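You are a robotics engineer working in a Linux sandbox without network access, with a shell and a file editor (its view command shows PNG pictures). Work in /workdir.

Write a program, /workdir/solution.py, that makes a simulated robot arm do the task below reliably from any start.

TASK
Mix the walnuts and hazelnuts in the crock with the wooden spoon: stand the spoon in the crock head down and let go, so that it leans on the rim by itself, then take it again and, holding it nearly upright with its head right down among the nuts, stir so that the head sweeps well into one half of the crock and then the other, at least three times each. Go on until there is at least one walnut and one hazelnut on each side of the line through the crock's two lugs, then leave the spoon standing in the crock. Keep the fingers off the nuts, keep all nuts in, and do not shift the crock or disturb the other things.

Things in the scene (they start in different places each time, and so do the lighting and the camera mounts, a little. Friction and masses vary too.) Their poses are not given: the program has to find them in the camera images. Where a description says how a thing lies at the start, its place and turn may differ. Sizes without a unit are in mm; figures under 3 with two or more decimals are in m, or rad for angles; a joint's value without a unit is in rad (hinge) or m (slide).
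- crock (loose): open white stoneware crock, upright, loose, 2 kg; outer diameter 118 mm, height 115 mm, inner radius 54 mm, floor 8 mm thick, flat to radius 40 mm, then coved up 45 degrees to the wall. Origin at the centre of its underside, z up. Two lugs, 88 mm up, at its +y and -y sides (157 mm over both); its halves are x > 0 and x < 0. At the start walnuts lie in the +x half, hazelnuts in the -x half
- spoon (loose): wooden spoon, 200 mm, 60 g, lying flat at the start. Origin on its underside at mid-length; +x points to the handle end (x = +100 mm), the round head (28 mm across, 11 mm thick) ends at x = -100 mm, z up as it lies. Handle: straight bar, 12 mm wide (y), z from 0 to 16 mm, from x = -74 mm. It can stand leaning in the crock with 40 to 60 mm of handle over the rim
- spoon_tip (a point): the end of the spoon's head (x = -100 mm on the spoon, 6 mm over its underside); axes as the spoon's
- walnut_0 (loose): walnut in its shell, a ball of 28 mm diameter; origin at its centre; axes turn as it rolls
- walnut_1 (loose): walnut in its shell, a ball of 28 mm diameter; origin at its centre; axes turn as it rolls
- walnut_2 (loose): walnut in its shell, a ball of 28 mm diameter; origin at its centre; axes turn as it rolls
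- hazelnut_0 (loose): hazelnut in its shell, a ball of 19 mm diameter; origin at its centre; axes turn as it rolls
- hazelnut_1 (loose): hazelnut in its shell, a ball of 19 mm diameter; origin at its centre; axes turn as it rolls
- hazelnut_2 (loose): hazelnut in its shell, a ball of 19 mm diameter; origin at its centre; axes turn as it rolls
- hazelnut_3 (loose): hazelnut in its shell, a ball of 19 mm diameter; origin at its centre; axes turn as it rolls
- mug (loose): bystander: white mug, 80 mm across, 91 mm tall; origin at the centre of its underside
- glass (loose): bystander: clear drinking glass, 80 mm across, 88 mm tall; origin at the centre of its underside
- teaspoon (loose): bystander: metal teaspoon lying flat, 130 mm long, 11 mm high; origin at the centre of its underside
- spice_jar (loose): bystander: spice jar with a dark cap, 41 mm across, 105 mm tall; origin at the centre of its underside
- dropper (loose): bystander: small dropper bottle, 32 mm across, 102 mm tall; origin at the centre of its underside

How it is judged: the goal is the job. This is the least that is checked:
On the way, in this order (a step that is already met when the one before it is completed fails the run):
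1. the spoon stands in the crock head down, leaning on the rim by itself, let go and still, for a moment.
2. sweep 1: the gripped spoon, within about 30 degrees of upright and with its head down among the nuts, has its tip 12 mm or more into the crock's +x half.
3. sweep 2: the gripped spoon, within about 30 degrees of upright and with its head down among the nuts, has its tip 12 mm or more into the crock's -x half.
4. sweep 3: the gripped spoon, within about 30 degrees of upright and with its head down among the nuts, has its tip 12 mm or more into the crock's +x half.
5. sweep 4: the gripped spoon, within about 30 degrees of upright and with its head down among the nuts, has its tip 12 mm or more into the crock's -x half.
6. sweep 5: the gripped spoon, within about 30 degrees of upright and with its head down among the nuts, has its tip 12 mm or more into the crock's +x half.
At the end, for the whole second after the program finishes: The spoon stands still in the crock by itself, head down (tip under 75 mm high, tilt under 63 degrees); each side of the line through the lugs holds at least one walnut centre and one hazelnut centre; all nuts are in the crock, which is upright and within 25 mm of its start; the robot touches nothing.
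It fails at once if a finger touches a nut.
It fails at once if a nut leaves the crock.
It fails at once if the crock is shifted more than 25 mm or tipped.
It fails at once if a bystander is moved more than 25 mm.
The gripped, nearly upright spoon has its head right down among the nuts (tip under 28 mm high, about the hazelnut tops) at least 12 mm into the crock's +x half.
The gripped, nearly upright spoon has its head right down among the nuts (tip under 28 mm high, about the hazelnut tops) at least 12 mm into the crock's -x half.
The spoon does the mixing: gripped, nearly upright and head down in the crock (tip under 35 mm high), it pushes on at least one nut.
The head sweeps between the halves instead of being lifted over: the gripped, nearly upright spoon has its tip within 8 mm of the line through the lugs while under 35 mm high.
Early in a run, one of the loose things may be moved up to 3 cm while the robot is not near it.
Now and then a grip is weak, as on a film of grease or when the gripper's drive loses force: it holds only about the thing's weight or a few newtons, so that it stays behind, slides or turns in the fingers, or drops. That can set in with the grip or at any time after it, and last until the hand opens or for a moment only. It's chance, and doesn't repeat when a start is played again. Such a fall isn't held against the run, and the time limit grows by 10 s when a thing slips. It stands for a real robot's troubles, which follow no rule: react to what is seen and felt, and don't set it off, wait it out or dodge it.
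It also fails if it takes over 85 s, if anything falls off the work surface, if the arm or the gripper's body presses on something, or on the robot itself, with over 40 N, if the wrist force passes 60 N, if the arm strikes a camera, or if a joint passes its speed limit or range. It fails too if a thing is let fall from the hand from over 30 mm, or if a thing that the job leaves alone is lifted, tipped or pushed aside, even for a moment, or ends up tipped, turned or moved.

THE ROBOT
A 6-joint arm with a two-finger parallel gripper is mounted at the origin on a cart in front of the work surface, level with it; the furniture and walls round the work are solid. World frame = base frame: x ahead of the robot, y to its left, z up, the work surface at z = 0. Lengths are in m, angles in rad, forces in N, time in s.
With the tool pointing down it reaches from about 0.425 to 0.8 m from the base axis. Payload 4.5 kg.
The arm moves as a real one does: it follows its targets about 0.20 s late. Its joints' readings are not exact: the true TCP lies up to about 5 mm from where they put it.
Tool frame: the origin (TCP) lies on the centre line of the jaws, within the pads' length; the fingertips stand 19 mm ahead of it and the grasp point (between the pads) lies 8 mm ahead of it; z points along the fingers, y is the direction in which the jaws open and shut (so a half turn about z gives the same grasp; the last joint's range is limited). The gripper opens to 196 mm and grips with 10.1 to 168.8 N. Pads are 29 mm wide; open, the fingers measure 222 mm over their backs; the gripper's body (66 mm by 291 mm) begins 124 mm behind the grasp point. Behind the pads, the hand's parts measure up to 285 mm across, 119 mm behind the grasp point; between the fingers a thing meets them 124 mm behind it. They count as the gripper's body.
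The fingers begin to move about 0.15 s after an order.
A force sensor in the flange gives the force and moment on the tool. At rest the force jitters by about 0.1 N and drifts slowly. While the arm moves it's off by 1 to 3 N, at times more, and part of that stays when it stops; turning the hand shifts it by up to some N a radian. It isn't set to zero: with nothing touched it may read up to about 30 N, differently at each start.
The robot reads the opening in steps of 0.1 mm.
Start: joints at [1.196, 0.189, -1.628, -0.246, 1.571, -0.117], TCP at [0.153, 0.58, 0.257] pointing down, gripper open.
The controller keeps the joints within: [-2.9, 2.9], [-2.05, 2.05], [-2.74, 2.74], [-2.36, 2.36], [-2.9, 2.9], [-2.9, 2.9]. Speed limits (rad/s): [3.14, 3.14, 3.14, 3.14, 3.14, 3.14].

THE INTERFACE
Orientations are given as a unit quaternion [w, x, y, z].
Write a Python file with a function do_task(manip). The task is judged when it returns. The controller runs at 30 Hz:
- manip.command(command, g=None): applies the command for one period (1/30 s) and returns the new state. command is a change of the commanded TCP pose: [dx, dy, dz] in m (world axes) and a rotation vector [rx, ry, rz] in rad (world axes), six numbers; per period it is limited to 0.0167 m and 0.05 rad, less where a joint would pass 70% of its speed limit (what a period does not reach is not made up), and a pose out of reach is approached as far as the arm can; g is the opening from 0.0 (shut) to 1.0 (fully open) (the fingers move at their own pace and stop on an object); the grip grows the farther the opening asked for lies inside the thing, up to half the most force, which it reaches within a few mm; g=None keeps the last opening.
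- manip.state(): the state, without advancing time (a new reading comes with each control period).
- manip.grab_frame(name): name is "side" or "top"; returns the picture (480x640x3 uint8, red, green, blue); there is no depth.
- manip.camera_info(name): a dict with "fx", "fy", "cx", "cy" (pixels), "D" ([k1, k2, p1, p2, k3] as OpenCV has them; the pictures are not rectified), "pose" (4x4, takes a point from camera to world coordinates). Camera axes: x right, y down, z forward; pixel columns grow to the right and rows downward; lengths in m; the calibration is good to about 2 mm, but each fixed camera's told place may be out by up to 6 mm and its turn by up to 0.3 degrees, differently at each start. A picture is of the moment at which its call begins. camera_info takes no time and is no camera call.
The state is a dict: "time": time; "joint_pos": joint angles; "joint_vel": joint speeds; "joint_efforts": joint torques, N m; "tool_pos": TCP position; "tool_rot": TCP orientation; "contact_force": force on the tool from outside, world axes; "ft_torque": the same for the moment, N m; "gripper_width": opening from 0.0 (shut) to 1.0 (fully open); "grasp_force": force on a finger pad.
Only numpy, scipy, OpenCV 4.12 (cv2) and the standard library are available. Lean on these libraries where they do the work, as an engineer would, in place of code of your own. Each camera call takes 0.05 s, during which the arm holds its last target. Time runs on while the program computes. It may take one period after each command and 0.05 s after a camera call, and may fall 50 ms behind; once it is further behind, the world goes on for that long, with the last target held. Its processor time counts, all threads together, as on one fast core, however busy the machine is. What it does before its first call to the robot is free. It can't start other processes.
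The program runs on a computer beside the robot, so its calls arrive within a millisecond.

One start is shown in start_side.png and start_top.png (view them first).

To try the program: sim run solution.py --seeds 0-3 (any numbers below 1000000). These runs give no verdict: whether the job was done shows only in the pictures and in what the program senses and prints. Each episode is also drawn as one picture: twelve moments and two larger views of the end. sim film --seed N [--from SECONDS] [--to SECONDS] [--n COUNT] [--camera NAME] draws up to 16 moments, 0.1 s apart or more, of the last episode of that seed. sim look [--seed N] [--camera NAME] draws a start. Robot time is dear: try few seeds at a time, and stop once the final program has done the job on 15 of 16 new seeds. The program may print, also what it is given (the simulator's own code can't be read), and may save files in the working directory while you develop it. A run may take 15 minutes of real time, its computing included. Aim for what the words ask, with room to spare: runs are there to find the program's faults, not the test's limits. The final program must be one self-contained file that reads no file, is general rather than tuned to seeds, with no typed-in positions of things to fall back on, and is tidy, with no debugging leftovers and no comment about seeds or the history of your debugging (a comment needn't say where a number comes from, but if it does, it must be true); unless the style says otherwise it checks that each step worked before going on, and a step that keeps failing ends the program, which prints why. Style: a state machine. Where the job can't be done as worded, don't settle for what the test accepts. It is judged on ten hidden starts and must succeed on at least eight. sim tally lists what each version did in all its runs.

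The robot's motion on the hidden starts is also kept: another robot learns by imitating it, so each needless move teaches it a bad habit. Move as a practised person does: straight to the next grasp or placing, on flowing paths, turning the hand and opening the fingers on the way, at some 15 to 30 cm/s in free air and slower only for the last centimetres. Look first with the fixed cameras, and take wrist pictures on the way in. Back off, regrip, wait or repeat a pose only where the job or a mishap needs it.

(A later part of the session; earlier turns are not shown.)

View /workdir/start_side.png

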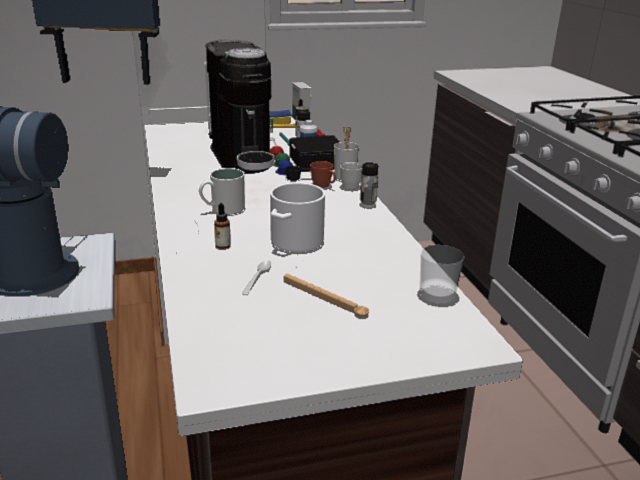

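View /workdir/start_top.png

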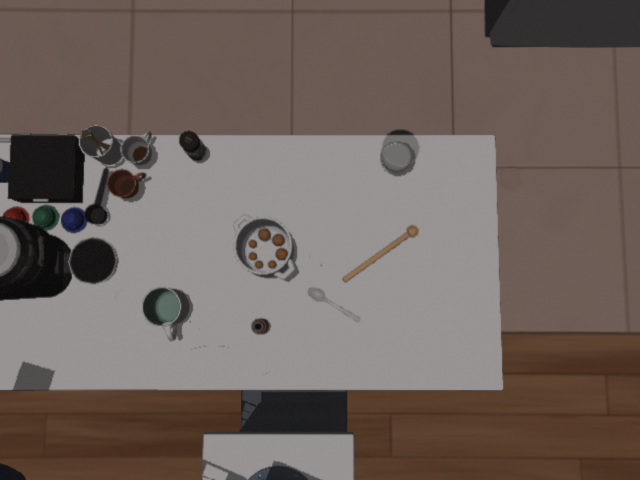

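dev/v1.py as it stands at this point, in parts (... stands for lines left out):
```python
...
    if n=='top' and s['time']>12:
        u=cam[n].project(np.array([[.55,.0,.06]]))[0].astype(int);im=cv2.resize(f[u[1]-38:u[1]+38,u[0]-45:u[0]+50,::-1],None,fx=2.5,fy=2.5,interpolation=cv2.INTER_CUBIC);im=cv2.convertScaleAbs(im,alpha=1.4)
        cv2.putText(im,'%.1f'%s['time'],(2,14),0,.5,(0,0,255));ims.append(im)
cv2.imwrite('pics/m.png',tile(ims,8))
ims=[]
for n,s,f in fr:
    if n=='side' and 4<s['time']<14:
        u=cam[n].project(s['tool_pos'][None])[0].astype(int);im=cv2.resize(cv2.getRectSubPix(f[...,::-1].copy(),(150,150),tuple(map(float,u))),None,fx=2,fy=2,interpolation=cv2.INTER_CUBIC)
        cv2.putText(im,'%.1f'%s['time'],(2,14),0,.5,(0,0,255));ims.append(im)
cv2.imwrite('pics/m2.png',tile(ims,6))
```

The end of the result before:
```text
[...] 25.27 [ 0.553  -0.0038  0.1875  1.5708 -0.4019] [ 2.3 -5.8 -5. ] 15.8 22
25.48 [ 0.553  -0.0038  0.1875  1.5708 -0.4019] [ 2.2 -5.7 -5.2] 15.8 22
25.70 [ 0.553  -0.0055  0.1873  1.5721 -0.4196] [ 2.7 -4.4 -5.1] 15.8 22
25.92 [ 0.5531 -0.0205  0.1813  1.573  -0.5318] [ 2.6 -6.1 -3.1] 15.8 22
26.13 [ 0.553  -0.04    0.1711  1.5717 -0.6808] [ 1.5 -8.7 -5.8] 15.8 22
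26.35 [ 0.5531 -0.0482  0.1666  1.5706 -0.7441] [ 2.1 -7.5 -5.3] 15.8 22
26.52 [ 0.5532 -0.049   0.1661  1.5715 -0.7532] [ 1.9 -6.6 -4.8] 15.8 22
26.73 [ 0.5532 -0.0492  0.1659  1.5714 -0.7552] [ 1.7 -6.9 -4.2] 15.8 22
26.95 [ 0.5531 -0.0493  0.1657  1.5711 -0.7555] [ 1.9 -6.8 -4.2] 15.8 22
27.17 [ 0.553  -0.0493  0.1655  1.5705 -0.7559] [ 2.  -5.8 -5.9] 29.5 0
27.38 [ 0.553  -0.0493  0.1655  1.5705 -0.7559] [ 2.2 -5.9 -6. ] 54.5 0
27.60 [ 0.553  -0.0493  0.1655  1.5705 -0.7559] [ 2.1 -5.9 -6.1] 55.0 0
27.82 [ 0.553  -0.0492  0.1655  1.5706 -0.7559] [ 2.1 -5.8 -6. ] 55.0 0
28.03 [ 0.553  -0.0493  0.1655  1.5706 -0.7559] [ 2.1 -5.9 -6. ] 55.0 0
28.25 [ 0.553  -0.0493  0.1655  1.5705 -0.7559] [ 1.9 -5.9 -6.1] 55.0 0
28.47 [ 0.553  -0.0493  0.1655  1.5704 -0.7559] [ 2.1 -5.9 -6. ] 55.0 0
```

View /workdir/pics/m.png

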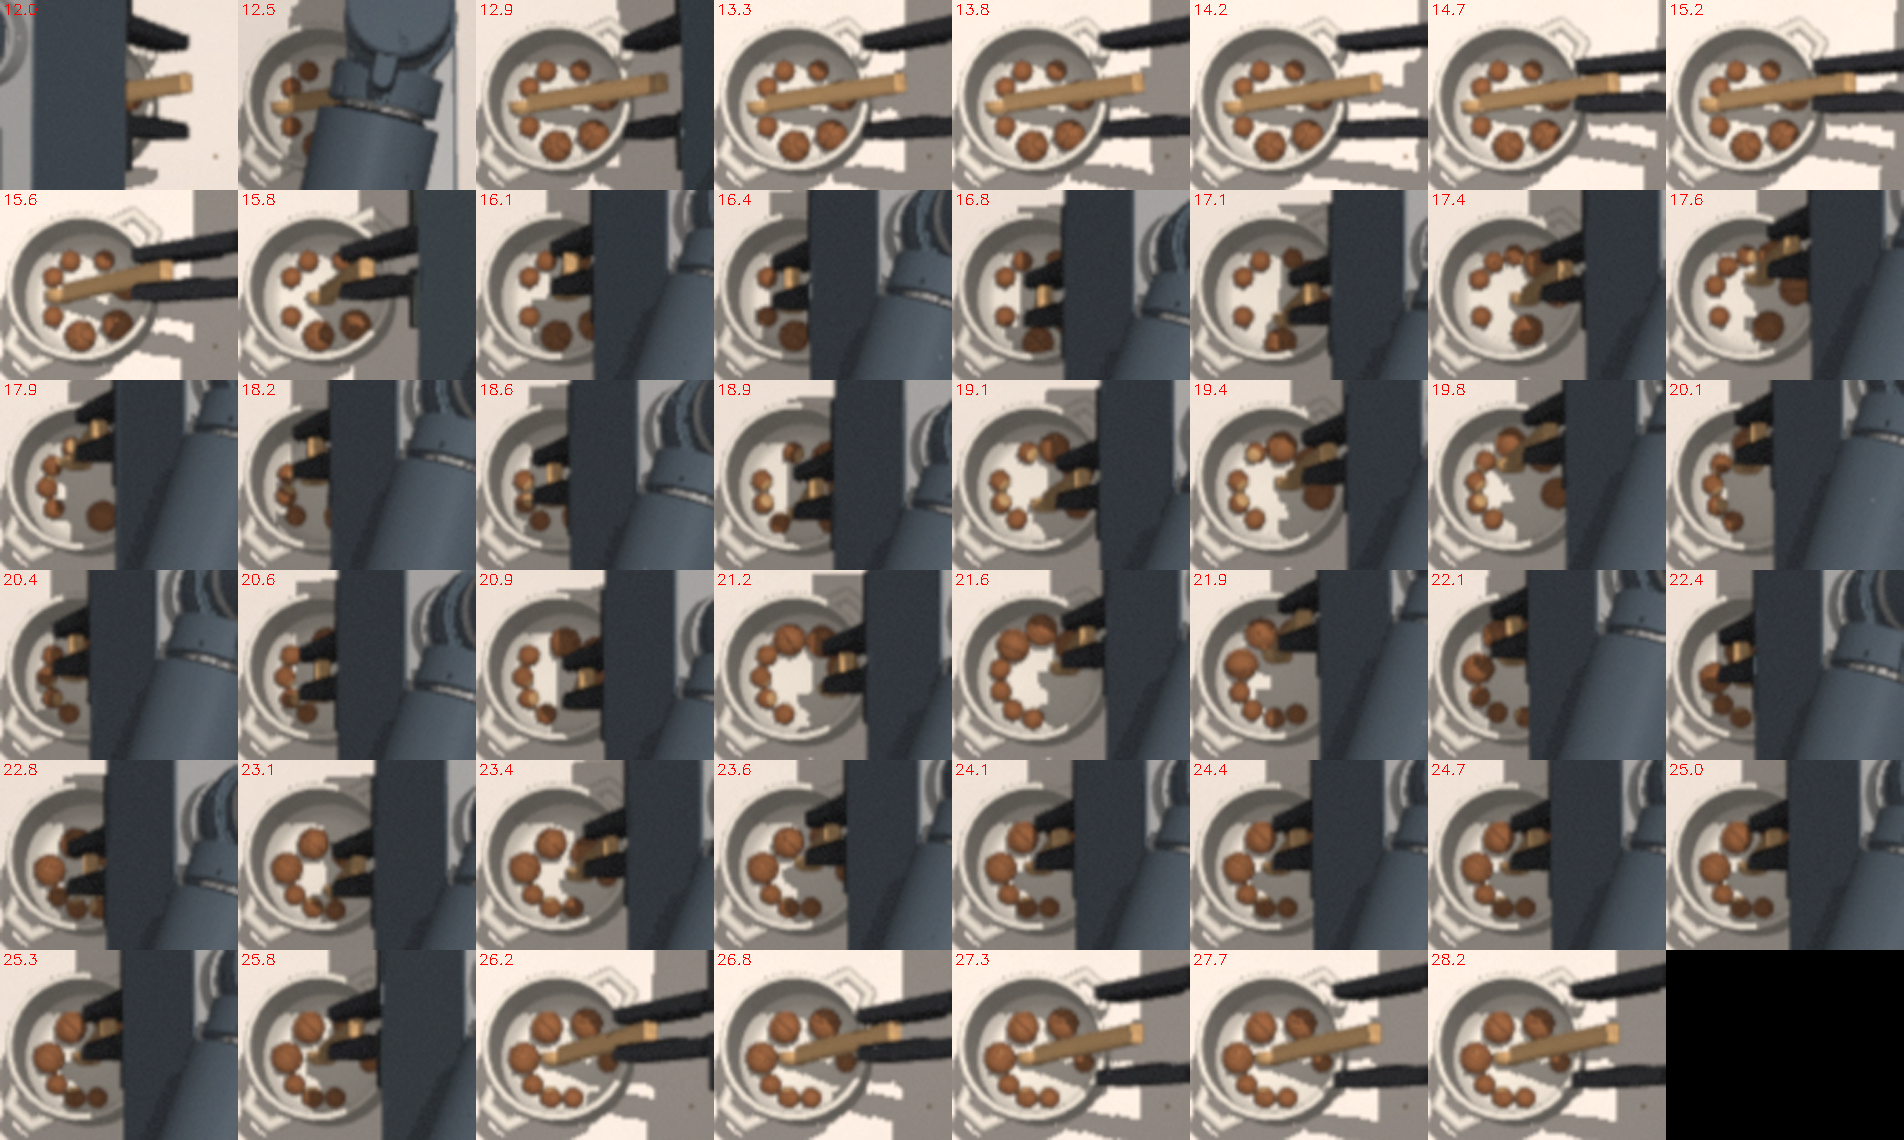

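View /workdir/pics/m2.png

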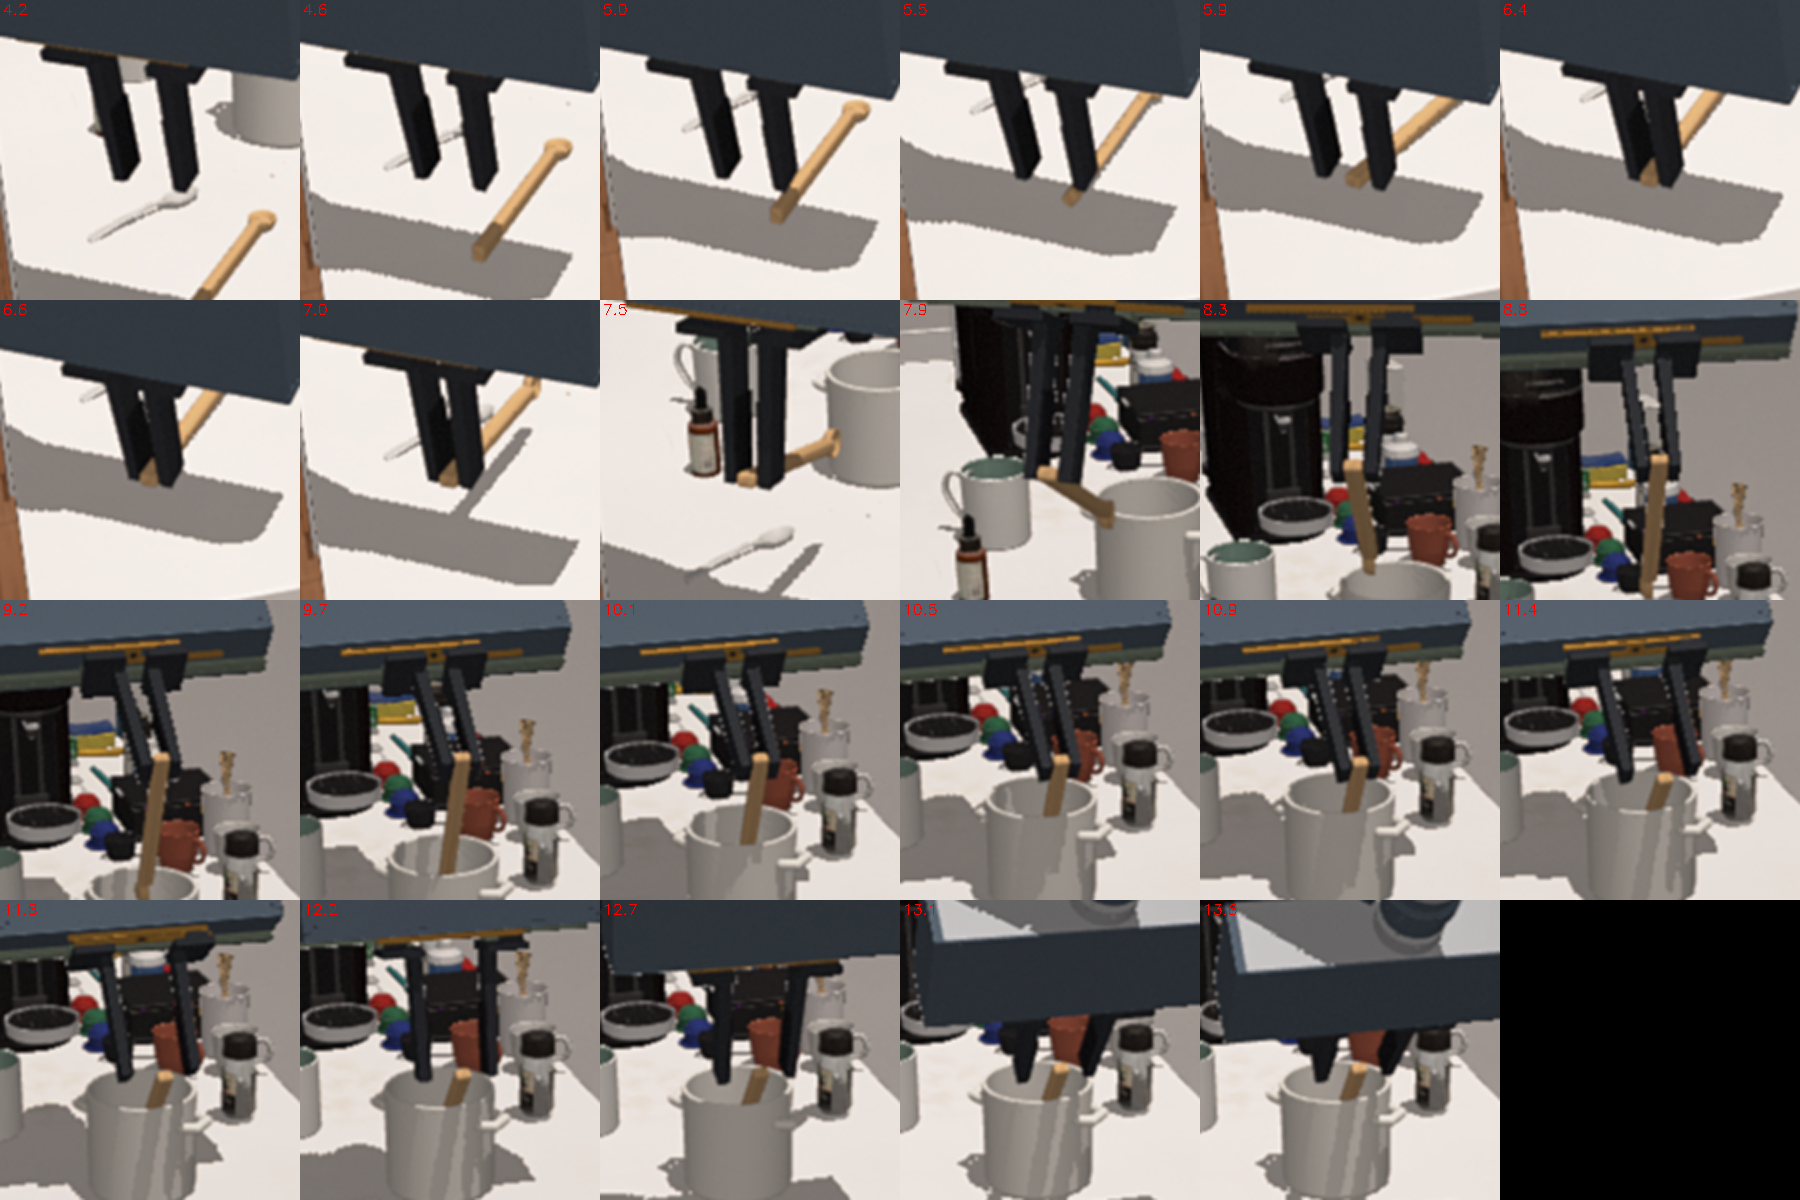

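```bash
cd /workdir; python3 - <<'E'
p1=open('dev/p1.py').read();p2=open('dev/p2.py').read()
def rep(s,a,b):
    assert s.count(a)==1,a
    return s.replace(a,b)
p1=rep(p1,'''    def __init__(self, camera, frame, state):
        self.camera, self.state = camera, state
''','''    def __init__(self, camera, frame, state, crock=None):
        self.camera, self.time, self.hand = camera, state["time"], measured_hand(state)
''')
p1=rep(p1,"camera.project(reach))[:].astype(float)","camera.project(reach)).astype(float)")
i=p1.index("        self.parts = robot_parts(state)");j=p1.index("    def mask(")
p1=p1[:i]+'''        # The nuts are redder than the spoon.
        self.ruddy = np.clip(((self.red - self.green) / (self.red + 0.02) - 0.215) * 12 + 0.5, 0, 1)
        self.parts = robot_parts(state)
        self.hidden = self.mask(self.parts, 1)
        if crock is not None:
            self.hidden |= self.mask([np.vstack([ring(crock, RIM_OUT, 0), ring(crock, RIM_OUT, RIM_Z)])]) \\
                & ~self.mask([ring(crock, RIM_IN - 0.002, RIM_Z)])
        # +1 where the spoon shows, -1 where something else does, 0 where it could be hidden.
        self.spoon_evidence = np.maximum(2 * self.brown * (1 - self.ruddy) - 1, self.hidden.astype(np.float32) - 1)
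        self.spoon_evidence[self.mask(self.parts[:1]) > 0] = 0

'''+p1[j:]
p1=rep(p1,'''def corners(box):''','''def ring(centre, radius, z):
    return np.r_[centre, z] + radius * flat(np.linspace(0, 2 * np.pi, 48, endpoint=False))


def corners(box):''')
p1=rep(p1,'''        self.told_place = np.array(info["pose"])[:3, 3]
        self.place = self.told_place.copy()
''','''        self.place = np.array(info["pose"])[:3, 3]
        self.aligned = False
''')
p1=rep(p1,'''def align_camera(picture, reach):
    """Move the camera model, by up to reach pixels, so that the hand's outline falls on its picture."""
    camera, body = picture.camera, picture.parts[0]
''','''def align_camera(picture):
    """Move the camera model so that the gripper's body falls on its outline in the picture.

    This takes out the errors of the camera's mount and of the joints' readings together.
    """
    camera, body = picture.camera, picture.parts[0]
    reach = 9
''')
p1=rep(p1,'''    if len(points) < 20:
        return False''','''    if len(points) < 20:
        return''')
p1=rep(p1,'''both directions
        return False''','''both directions
        return''')
p1=rep(p1,'''    camera.place = camera.place + centre - seen
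    return True
''','''    change = centre - seen
    if camera.aligned:
        change *= 0.6 / max(1, np.linalg.norm(change) / 0.004)
    camera.place, camera.aligned = camera.place + change, True
''')
p1=rep(p1,'''    ring = flat(np.linspace(0, 2 * np.pi, 48, endpoint=False))
    hidden = picture.mask(picture.parts, 2)
''','''    hidden = picture.mask(picture.parts, 2)
    edge = ring((0, 0), RIM_IN, RIM_Z)
    outward = unit(picture.camera.project(ring(near, RIM_OUT, RIM_Z)) - picture.camera.project(ring(near, RIM_IN, RIM_Z)))
''')
p1=rep(p1,'''        at = np.insert(centres, 2, RIM_Z, axis=1)[:, None]
        pixels = picture.camera.project(at + RIM_IN * ring)
        outward = unit(picture.camera.project(at[:1] + RIM_OUT * ring) - pixels[:1])
''','''        pixels = picture.camera.project(np.insert(centres, 2, 0, axis=1)[:, None] + edge)
''')
i=p2.index("def measured_hand");j=p2.index("# ---------------------------------------------------------------- the arm")
mh=p2[i:j];p2=p2[:i]+'''def fit_grip(pictures, grip):
    """The grip that the pictures show if the spoon has turned or slid in the fingers, else None."""
    def score(params):
        trials = replace(grip, angle=params[:, :1], along=params[:, 1:])
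        unlikely = 0.02 * np.abs(params[:, 0] - grip.angle) + np.abs(params[:, 1] - grip.along)
        return sum(spoon_score(view, trials.spoon(view.hand)) for view in pictures) - unlikely

    held = np.array([grip.angle, grip.along])
    (angle, along), best = best_of(score, held, (rad(4), 0.01), (25, 3), 3)
    moved = np.hypot((angle - grip.angle) * along, along - grip.along)
    slipped = moved > 0.014 and best - score(held[None])[0] > 0.08
    return replace(grip, angle=angle, along=along) if slipped else None


# ---------------------------------------------------------------- the nuts

def find_nuts(top, crock, spoon):
    """Centres, from the crock's, of the walnuts and of the hazelnuts that can be told for sure.

    Up to three large and four small discs that don't overlap are laid on the brown part of the floor.
    """
    step = 0.0015
    along, across, up = spoon_axes(spoon)
    head, handle = ((0, 0.028), (-HEAD_RADIUS, HEAD_RADIUS), (-0.006, 0.004)), ((0, 0.2), (-0.007, 0.007), (-0.008, 0.008))
    outline = top.mask([spoon[:3] + corners(box) @ [along, across, up] for box in (head, handle)], 1)
    visible = top.mask([ring(crock, RIM_IN - 0.002, RIM_Z)]) & ~top.hidden & (top.red > 0.16)
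    # Near the spoon only the nuts' own colour counts, and the spoon's says nothing.
    evidence = visible * (top.brown * (1 + np.where(outline, top.ruddy ** 2 - top.brown * 0, 1)) - 1)
    evidence, xy = top.plan_view(evidence.astype(np.float32), crock, FLOOR_Z + 0.012, 0.057, step)
    xy = xy - crock

    def disc_cover(radius):
        ticks = np.arange(-10, 11) * step
        disc = np.clip((radius - np.hypot(*np.meshgrid(ticks, ticks))) / step + 0.5, 0, 1).astype(np.float32)
        cover = cv2.filter2D(evidence, -1, disc, borderType=cv2.BORDER_CONSTANT) * step ** 2
        return np.where(np.linalg.norm(xy, axis=-1) < RIM_IN - radius + 0.002, cover, 0)

    def apart(cell):
        return np.hypot(xy[..., 0] - xy[cell][0], xy[..., 1] - xy[cell][1])

    large, small = disc_cover(WALNUT), disc_cover(HAZELNUT)
    large_area, small_area = np.pi * WALNUT ** 2, np.pi * HAZELNUT ** 2

    def peaks(cover, count, spacing, least):
        cells = []
        while len(cells) < count and cover.max() > least:
            cells.append(np.unravel_index(cover.argmax(), cover.shape))
            cover = cover * (apart(cells[-1]) > spacing)
        return cells

    candidates = peaks(large, 6, 0.014, 0.2 * large_area)
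    distance = {cell: apart(cell) for cell in candidates}
    layouts = []
    for count in range(4):
        for walnuts in itertools.combinations(candidates, count):
            if all(distance[a][b] > 2 * WALNUT - 0.005 for a, b in itertools.combinations(walnuts, 2)):
                free = np.all([distance[cell] > WALNUT + HAZELNUT - 0.004 for cell in walnuts], axis=0)
                hazelnuts = peaks(small * free, 4, 2 * HAZELNUT - 0.003, 0.15 * small_area)
                layouts.append((sum(large[c] for c in walnuts) + sum(small[c] for c in hazelnuts), walnuts, hazelnuts))
    _, walnuts, hazelnuts = max(layouts, key=lambda layout: layout[0])
    walnuts = [c for c in walnuts if large[c] > 0.55 * large_area]
    hazelnuts = [c for c in hazelnuts if small[c] > 0.45 * small_area
                 and (len(walnuts) == 3 or large[apart(c) < 0.006].max() < small[c] - 0.1 * small_area)]
    return [np.array([xy[c] for c in cells]).reshape(-1, 2) for cells in (walnuts, hazelnuts)]


'''.replace(" - top.brown * 0","")+p2[j:]
p1=rep(p1,"def solve_arm(",mh+"def solve_arm(")
p2=rep(p2,'''def fit_lying(pictures, spoon, reach):
    """The lying spoon within reach of a guess, and its score."""
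''','''def fit_lying(pictures, spoon, reach, weights=(1, 1, 1)):
    """The lying spoon within reach of a guess, and its score."""
''')
p2=rep(p2,"sum(spoon_score(view, lying(p)) for view in pictures),","sum(w * spoon_score(view, lying(p)) for view, w in zip(pictures, weights)),")
open('dev/p1.py','w').write(p1);open('dev/p2.py','w').write(p2)
E
cat > dev/v2.py <<'E'
import sys,time;sys.path.insert(0,'dev')
from load import *
exec(open('dev/p1.py').read()+open('dev/p2.py').read())
info,states,fr=load('5150')
cam={n:Camera(info[n]) for n in info};pics={};crock=np.array([.547,.024]);ims=[];ev=[]
for n,s,f in fr:
    t0=time.time();p=pics[n]=Picture(cam[n],f,s,crock);t=s['time'];t1=time.time()
    if s['tool_pos'][1]<.1: align_camera(p)
    c,q=rim_fit(p,crock,.04);t2=time.time()
    if n=='top' and q>.45: crock=c
    g=Grip(.175,.008,rad(12),-1 if p.hand[3]<0 else 1) if 6.2<t<11 else Grip(.172,0,rad(105),1) if 14.8<t<27 else None
    out=''
    if g:
        tr=np.array([[g.angle+rad(a),g.along+b] for a in range(-60,61,2) for b in np.arange(-.02,.03,.005)]);G=replace(g,angle=tr[:,:1],along=tr[:,1:])
        sc=sum(spoon_score(v,G.spoon(v.hand)) for v in pics.values());k=sc.argmax()
        out='nom %s best %.2f at %.0f %.0f'%(np.array([spoon_score(v,g.spoon(v.hand)[None])[0] for v in pics.values()]),sc[k],np.degrees(tr[k,0]-g.angle),(tr[k,1]-g.along)*1e3),fit_grip(pics.values(),g) is not None
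    if 12.8<t<14.5 or t>27.3: sp,sc=fit_leaning(pics.values(),crock,-np.pi/2,rad(40));out=sp,sc
    elif g: sp=g.spoon(p.hand)
    t3=time.time()
    if n=='top' and t>12.8:
        w,h=find_nuts(p,crock,sp);t4=time.time();out=out,'%.0f'%((t4-t3)*1e3)
        v=np.dstack([p.plan_view(c,crock,.02,.06,.0005)[0] for c in(p.blue,p.green,p.red)]);v=np.clip(v*220,0,255).astype(np.uint8).copy()
        for L,r,col in((w,.014,(0,0,255)),(h,.0095,(255,0,0))):
            for x in L: cv2.circle(v,(int(x[1]/.0005+120.5),int(x[0]/.0005+120.5)),int(r/.0005),col,1)
        cv2.putText(v,'%.1f'%t,(2,14),0,.5,(0,0,255));ims.append(v)
    if 6<t<17:
        u=cam[n].project(p.hand[None,:3])[0];ev.append(cv2.getRectSubPix(p.spoon_evidence,(200,200),tuple(map(float,u)))*127+128)
    print('%.2f'%t,n,c,'%.2f'%q,'%.0f %.0f'%((t1-t0)*1e3,(t2-t1)*1e3),out)
cv2.imwrite('pics/m.png',tile(ims,8));cv2.imwrite('pics/m2.png',tile(ev,9).astype(np.uint8))
E
python3 dev/v2.py
```

View /workdir/pics/m.png

View /workdir/pics/m2.png

```text
0.00 top [0.547  0.0238] 0.86 28 8 
0.05 side [0.5528 0.006 ] 0.67 11 8 
0.27 side [0.5528 0.006 ] 0.67 13 6 
0.48 top [0.547  0.0238] 0.86 7 5 
0.70 side [0.5528 0.006 ] 0.67 8 5 
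0.92 top [0.547  0.0238] 0.86 4 4 
1.13 side [0.5528 0.006 ] 0.67 4 4 
1.35 top [0.547  0.0238] 0.86 5 4 
1.57 side [0.5528 0.006 ] 0.67 5 4 
1.78 top [0.547  0.0238] 0.86 5 5 
2.00 side [0.5528 0.006 ] 0.67 6 5 
2.22 top [0.547  0.0238] 0.86 5 5 
2.43 side [0.5528 0.006 ] 0.67 5 5 
2.65 top [0.5388 0.0128] 0.31 5 8 
2.87 side [0.5485 0.0165] 0.52 5 6 
3.08 top [0.55 0.02] 0.86 4 6 
3.30 side [0.55   0.0175] 0.70 5 6 
3.52 top [0.551 0.02 ] 0.86 5 6 
3.73 side [0.5508 0.018 ] 0.70 5 7 
3.95 top [0.5515 0.0185] 0.86 4 8 
4.17 side [ 0.587  -0.0232] 0.17 5 8 
4.38 top [0.552  0.0173] 0.86 6 8 
4.60 side [0.554  0.0193] 0.19 5 8 
4.82 top [0.552  0.0168] 0.86 6 7 
5.03 side [0.5533 0.0198] 0.24 5 8 
5.25 top [0.5525 0.0165] 0.86 6 7 
5.47 side [0.5525 0.019 ] 0.40 5 6 
5.68 top [0.5525 0.0163] 0.86 4 5 
5.93 side [0.5533 0.0195] 0.60 5 6 
6.15 top [0.5525 0.0163] 0.86 4 6 
6.37 side [0.5533 0.019 ] 0.60 5 7 ('nom [0.7489 0.267 ] best 1.11 at -2 0', False)
6.62 side [0.5533 0.019 ] 0.60 5 7 ('nom [0.7489 0.2705] best 1.11 at -2 0', False)
6.83 top [0.5527 0.0163] 0.86 5 7 ('nom [0.74   0.2705] best 1.11 at -2 5', False)
7.05 side [ 0.5872 -0.0255] 0.18 6 7 ('nom [0.74 0.21] best 1.17 at -2 0', False)
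7.27 top [0.5525 0.017 ] 0.86 5 6 ('nom [0.647 0.21 ] best 1.07 at -2 5', False)
7.48 side [0.5543 0.0253] 0.71 4 6 ('nom [0.647  0.0957] best 0.83 at -4 5', False)
7.70 top [0.5523 0.0185] 0.86 5 7 ('nom [0.2891 0.0957] best 0.48 at -4 10', False)
7.92 side [0.555 0.03 ] 0.57 5 7 ('nom [0.2891 0.1017] best 0.47 at -4 0', False)
8.13 top [0.5515 0.0203] 0.52 6 8 ('nom [0.1594 0.1017] best 0.35 at -4 10', True)
8.35 side [0.5505 0.0235] 0.26 4 6 ('nom [0.1594 0.3351] best 0.51 at -2 10', False)
8.57 top [ 0.5098 -0.0215] 0.07 4 6 ('nom [0.2383 0.3351] best 0.58 at -6 5', False)
8.78 side [0.5503 0.0235] 0.51 5 7 ('nom [0.2383 0.4762] best 0.73 at -2 5', False)
9.00 top [0.54   0.0133] 0.25 4 7 ('nom [0.1345 0.4762] best 0.61 at -2 0', False)
9.22 side [0.5493 0.022 ] 0.67 5 7 ('nom [0.1345 0.4866] best 0.72 at -2 5', False)
9.43 top [0.5497 0.023 ] 0.25 6 6 ('nom [0.1328 0.4866] best 0.72 at -2 5', False)
9.65 side [0.5493 0.023 ] 0.69 6 6 ('nom [0.1328 0.371 ] best 0.67 at -4 5', True)
9.87 top [0.5497 0.0233] 0.38 5 5 ('nom [0.1329 0.371 ] best 0.69 at -4 5', True)
10.08 side [0.55   0.0228] 0.68 6 7 ('nom [0.1329 0.2946] best 0.57 at -6 0', True)
10.30 top [0.5505 0.0225] 0.41 5 7 ('nom [0.144  0.2946] best 0.58 at -6 0', True)
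10.52 side [0.55   0.0233] 0.65 7 6 ('nom [0.144  0.2234] best 0.45 at -6 0', False)
10.73 top [0.5508 0.0218] 0.38 4 6 ('nom [0.1503 0.2234] best 0.46 at -8 -5', True)
10.95 side [0.5505 0.024 ] 0.60 4 6 ('nom [0.1503 0.1834] best 0.42 at -8 -5', True)
11.17 top [0.5403 0.0148] 0.24 5 6 
11.38 side [0.5485 0.0228] 0.39 4 7 
11.60 top [0.5407 0.0148] 0.25 6 7 
11.82 side [0.549  0.0268] 0.33 5 7 
12.03 top [0.5427 0.0135] 0.12 5 7 
12.25 side [0.546  0.0313] 0.27 6 6 
12.47 top [0.551  0.0203] 0.35 4 6 
12.68 side [0.5505 0.0208] 0.38 5 7 
12.90 top [0.552  0.0215] 0.79 7 7 ((array([ 0.5546,  0.0643,  0.0163, -1.5708,  0.8569]), np.float64(0.7325420467228169)), '5')
13.12 side [0.5515 0.0243] 0.48 6 7 (array([ 0.5516,  0.0673,  0.0183, -1.5435,  0.8301]), np.float64(0.715244810054706))
13.33 top [0.5525 0.0203] 0.80 4 6 ((array([ 0.5559,  0.0641,  0.0175, -1.5817,  0.8452]), np.float64(0.7468952394003957)), '4')
13.58 side [0.5518 0.0248] 0.48 7 7 (array([ 0.5559,  0.0641,  0.0175, -1.5817,  0.8452]), np.float64(0.7461261253461078))
13.80 top [0.553  0.0208] 0.80 5 7 ((array([ 0.5556,  0.0635,  0.0183, -1.5763,  0.847 ]), np.float64(0.7498777650566539)), '4')
14.02 side [0.552  0.0263] 0.25 5 7 (array([ 0.5564,  0.0654,  0.0173, -1.5817,  0.8424]), np.float64(0.7223817203701942))
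14.23 top [0.5525 0.0198] 0.79 6 7 ((array([ 0.5563,  0.0633,  0.0167, -1.5817,  0.8516]), np.float64(0.7161191130564538)), '5')
14.48 side [ 0.5868 -0.022 ] 0.13 6 7 (array([ 0.5521,  0.0663,  0.0185, -1.5326,  0.8253]), np.float64(0.5911391991524506))
14.70 top [0.5528 0.0195] 0.74 6 7 ('', '5')
14.92 side [ 0.5885 -0.0222] 0.15 5 7 ('nom [0.5851 0.0147] best 0.60 at 0 0', False)
15.10 side [ 0.5875 -0.0222] 0.15 4 6 ('nom [0.5851 0.0132] best 0.60 at 0 0', False)
15.25 top [0.5528 0.0193] 0.72 4 7 (('nom [0.5739 0.0132] best 0.59 at 0 0', False), '6')
15.40 side [0.5545 0.026 ] 0.29 6 8 ('nom [0.5739 0.076 ] best 0.65 at -2 -5', False)
15.55 top [0.5528 0.0195] 0.69 4 9 (('nom [0.4759 0.076 ] best 0.55 at 0 0', False), '5')
15.70 side [0.553  0.0253] 0.59 5 6 ('nom [0.4759 0.2617] best 0.74 at 0 0', False)
15.85 top [0.5523 0.0203] 0.68 4 7 (('nom [0.173  0.2617] best 0.46 at 2 -10', False), '5')
16.00 side [0.551 0.022] 0.44 4 7 ('nom [0.173  0.3529] best 0.55 at 0 -15', False)
16.15 top [0.5528 0.0208] 0.51 4 7 (('nom [0.034  0.3529] best 0.42 at 4 -20', False), '5')
16.30 side [0.5525 0.0208] 0.30 7 6 ('nom [0.034  0.4137] best 0.46 at 0 -20', False)
16.45 top [0.5523 0.0213] 0.49 4 7 (('nom [0.0329 0.4137] best 0.46 at 0 -20', False), '4')
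16.60 side [0.5505 0.021 ] 0.29 4 7 ('nom [0.0329 0.4006] best 0.45 at 4 -20', False)
16.75 top [0.552  0.0218] 0.52 7 8 (('nom [0.0367 0.4006] best 0.45 at 4 -20', False), '5')
16.90 side [0.5505 0.0205] 0.36 6 7 ('nom [0.0367 0.3615] best 0.41 at 2 -5', False)
17.05 top [0.552  0.0208] 0.60 5 8 (('nom [0.0733 0.3615] best 0.46 at -6 -15', False), '5')
17.20 side [0.551  0.0208] 0.48 6 7 ('nom [0.0733 0.3383] best 0.46 at -6 -15', False)
17.35 top [0.552 0.02 ] 0.59 5 6 (('nom [0.0841 0.3383] best 0.55 at -10 -20', True), '7')
17.50 side [0.5508 0.0218] 0.47 6 8 ('nom [0.0841 0.2823] best 0.54 at -8 -20', True)
17.65 top [0.5525 0.0203] 0.50 4 7 (('nom [0.0682 0.2823] best 0.51 at -6 -20', True), '8')
17.80 side [0.5505 0.021 ] 0.39 5 8 ('nom [0.0682 0.3086] best 0.56 at -6 -20', True)
17.95 top [0.552  0.0205] 0.41 5 7 (('nom [0.0499 0.3086] best 0.52 at -6 -20', True), '6')
18.10 side [0.5498 0.0205] 0.29 6 7 ('nom [0.0499 0.3958] best 0.53 at -4 -20', False)
18.25 top [0.552  0.0205] 0.44 4 7 (('nom [0.0232 0.3958] best 0.45 at -4 -20', False), '3')
18.40 side [0.5483 0.0213] 0.28 4 7 ('nom [0.0232 0.4305] best 0.47 at 0 -20', False)
18.55 top [0.5518 0.0213] 0.44 5 7 (('nom [0.0259 0.4305] best 0.48 at -4 0', False), '4')
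18.70 side [0.5488 0.0215] 0.29 4 8 ('nom [0.0259 0.3666] best 0.43 at 4 -20', False)
18.85 top [0.5518 0.0215] 0.51 4 6 (('nom [0.0475 0.3666] best 0.45 at 4 -20', False), '4')
19.00 side [0.5505 0.021 ] 0.40 5 7 ('nom [0.0475 0.3336] best 0.40 at -2 -20', False)
19.15 top [0.5518 0.0205] 0.58 5 7 (('nom [0.0801 0.3336] best 0.50 at -6 -20', False), '5')
19.30 side [0.551  0.0215] 0.48 5 7 ('nom [0.0801 0.3088] best 0.51 at -6 -20', True)
19.45 top [0.552  0.0203] 0.59 6 7 (('nom [0.0759 0.3088] best 0.51 at -6 -20', True), '7')
19.60 side [0.551  0.0215] 0.45 4 7 ('nom [0.0759 0.2721] best 0.51 at -8 -15', True)
19.75 top [0.552  0.0203] 0.48 5 6 (('nom [0.0589 0.2721] best 0.52 at -10 -15', True), '10')
19.90 side [0.551  0.0223] 0.36 5 7 ('nom [0.0589 0.3219] best 0.53 at -8 -15', True)
20.05 top [0.5518 0.0203] 0.38 6 7 (('nom [0.0293 0.3219] best 0.41 at -4 -20', False), '4')
20.20 side [0.5478 0.0208] 0.28 4 7 ('nom [0.0293 0.4062] best 0.45 at -2 -20', False)
20.35 top [0.552  0.0208] 0.44 5 8 (('nom [0.0156 0.4062] best 0.44 at 0 -20', False), '4')
20.50 side [0.5525 0.0213] 0.27 5 7 ('nom [0.0156 0.4086] best 0.47 at 4 -20', False)
20.65 top [0.5518 0.021 ] 0.46 4 6 (('nom [0.0045 0.4086] best 0.47 at 4 -20', False), '5')
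20.80 side [0.5525 0.021 ] 0.32 5 7 ('nom [0.0045 0.3873] best 0.42 at -2 -20', False)
20.95 top [0.5515 0.021 ] 0.52 4 7 (('nom [0.0217 0.3873] best 0.42 at 0 -20', False), '4')
21.10 side [0.5508 0.0208] 0.44 4 7 ('nom [0.0217 0.3239] best 0.40 at 4 -20', False)
21.25 top [0.5518 0.0205] 0.60 4 7 (('nom [0.0405 0.3239] best 0.42 at 2 -20', False), '7')
21.40 side [0.551 0.022] 0.49 5 7 ('nom [0.0405 0.3506] best 0.41 at 0 -20', False)
21.55 top [0.5523 0.0203] 0.55 4 7 (('nom [0.0667 0.3506] best 0.43 at 0 -20', False), '11')
21.70 side [0.5508 0.0218] 0.44 6 7 ('nom [0.0667 0.3052] best 0.42 at -2 -20', False)
21.85 top [0.5523 0.0205] 0.48 4 6 (('nom [0.0503 0.3052] best 0.46 at -6 -20', False), '12')
22.00 side [0.5503 0.0218] 0.34 5 7 ('nom [0.0503 0.3856] best 0.49 at -2 -20', False)
22.15 top [0.553  0.0215] 0.38 6 7 (('nom [0.0165 0.3856] best 0.43 at -2 -20', False), '6')
22.30 side [0.5478 0.0218] 0.29 4 7 ('nom [0.0165 0.461 ] best 0.49 at 0 -20', False)
22.45 top [0.552 0.021] 0.44 5 7 (('nom [0.0179 0.461 ] best 0.50 at 0 -20', False), '4')
22.60 side [0.548  0.0215] 0.28 6 7 ('nom [0.0179 0.3895] best 0.44 at -2 -20', False)
22.75 top [0.552 0.021] 0.49 4 7 (('nom [0.0048 0.3895] best 0.43 at -2 -20', False), '7')
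22.90 side [0.5515 0.0203] 0.35 6 8 ('nom [0.0048 0.366 ] best 0.41 at 4 -20', False)
23.05 top [0.552  0.0208] 0.57 6 9 (('nom [0.0485 0.366 ] best 0.44 at 2 -20', False), '8')
23.20 side [0.5508 0.021 ] 0.45 8 8 ('nom [0.0485 0.3391] best 0.40 at 2 -20', False)
23.35 top [0.5523 0.0205] 0.60 6 8 (('nom [0.0765 0.3391] best 0.46 at -4 -20', False), '13')
23.50 side [0.551  0.0208] 0.45 5 8 ('nom [0.0765 0.3362] best 0.46 at -2 -20', False)
23.65 top [0.552  0.0205] 0.55 5 7 (('nom [0.051  0.3362] best 0.43 at -2 -20', False), '10')
23.80 side [0.5508 0.0215] 0.40 4 6 ('nom [0.051  0.3689] best 0.46 at -2 -20', False)
23.98 side [0.5503 0.0215] 0.38 4 7 ('nom [0.051  0.3749] best 0.44 at -2 -20', False)
24.13 top [0.552  0.0208] 0.55 4 6 (('nom [0.0422 0.3749] best 0.43 at 0 -20', False), '7')
24.28 side [0.5505 0.0213] 0.38 4 6 ('nom [0.0422 0.3876] best 0.45 at 0 -20', False)
24.43 top [0.552 0.021] 0.56 5 7 (('nom [0.0452 0.3876] best 0.45 at 0 -20', False), '7')
24.58 side [0.5503 0.0215] 0.38 7 7 ('nom [0.0452 0.3831] best 0.45 at 0 -20', False)
24.73 top [0.552 0.021] 0.55 5 6 (('nom [0.0463 0.3831] best 0.45 at 0 -20', False), '7')
24.88 side [0.5505 0.0213] 0.38 5 7 ('nom [0.0463 0.3804] best 0.44 at 0 -20', False)
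25.03 top [0.552 0.021] 0.55 5 6 (('nom [0.045  0.3804] best 0.44 at 0 -20', False), '7')
25.18 side [0.5505 0.0213] 0.38 4 6 ('nom [0.045  0.3798] best 0.44 at 0 -20', False)
25.33 top [0.552 0.021] 0.55 5 7 (('nom [0.045  0.3798] best 0.44 at 0 -20', False), '7')
25.58 side [0.5503 0.0215] 0.38 6 7 ('nom [0.045  0.3757] best 0.44 at 0 -20', False)
25.80 top [0.5523 0.021 ] 0.57 5 6 (('nom [0.1018 0.3757] best 0.48 at 0 -20', False), '6')
26.02 side [0.5513 0.0243] 0.61 4 6 ('nom [0.1018 0.2851] best 0.39 at 0 -20', False)
26.23 top [0.5528 0.0208] 0.70 5 6 (('nom [0.3553 0.2851] best 0.69 at -4 -10', False), '11')
26.55 side [0.5525 0.025 ] 0.55 5 6 ('nom [0.3553 0.1973] best 0.60 at -4 -10', False)
26.77 top [0.553  0.0205] 0.68 5 6 (('nom [0.3772 0.1973] best 0.62 at -4 -15', False), '12')
27.08 side [0.5525 0.0253] 0.54 6 6 
27.30 top [0.553  0.0203] 0.68 5 6 ('', '11')
27.52 side [0.5523 0.0253] 0.48 6 6 (array([ 0.556 ,  0.0345,  0.0185, -1.609 ,  1.027 ]), np.float64(0.6781487678474508))
27.73 top [0.553  0.0203] 0.69 4 6 ((array([ 0.556 ,  0.0345,  0.0185, -1.609 ,  1.027 ]), np.float64(0.6758998592927362)), '12')
27.95 side [0.5523 0.0253] 0.48 4 6 (array([ 0.556 ,  0.0345,  0.0185, -1.609 ,  1.027 ]), np.float64(0.6744593152388415))
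28.17 top [0.553  0.0203] 0.69 5 5 ((array([ 0.556 ,  0.0345,  0.0185, -1.609 ,  1.027 ]), np.float64(0.675157316035061)), '12')
28.38 side [0.5523 0.0253] 0.48 5 6 (array([ 0.556 ,  0.0345,  0.019 , -1.609 ,  1.0248]), np.float64(0.67590602485985))
```

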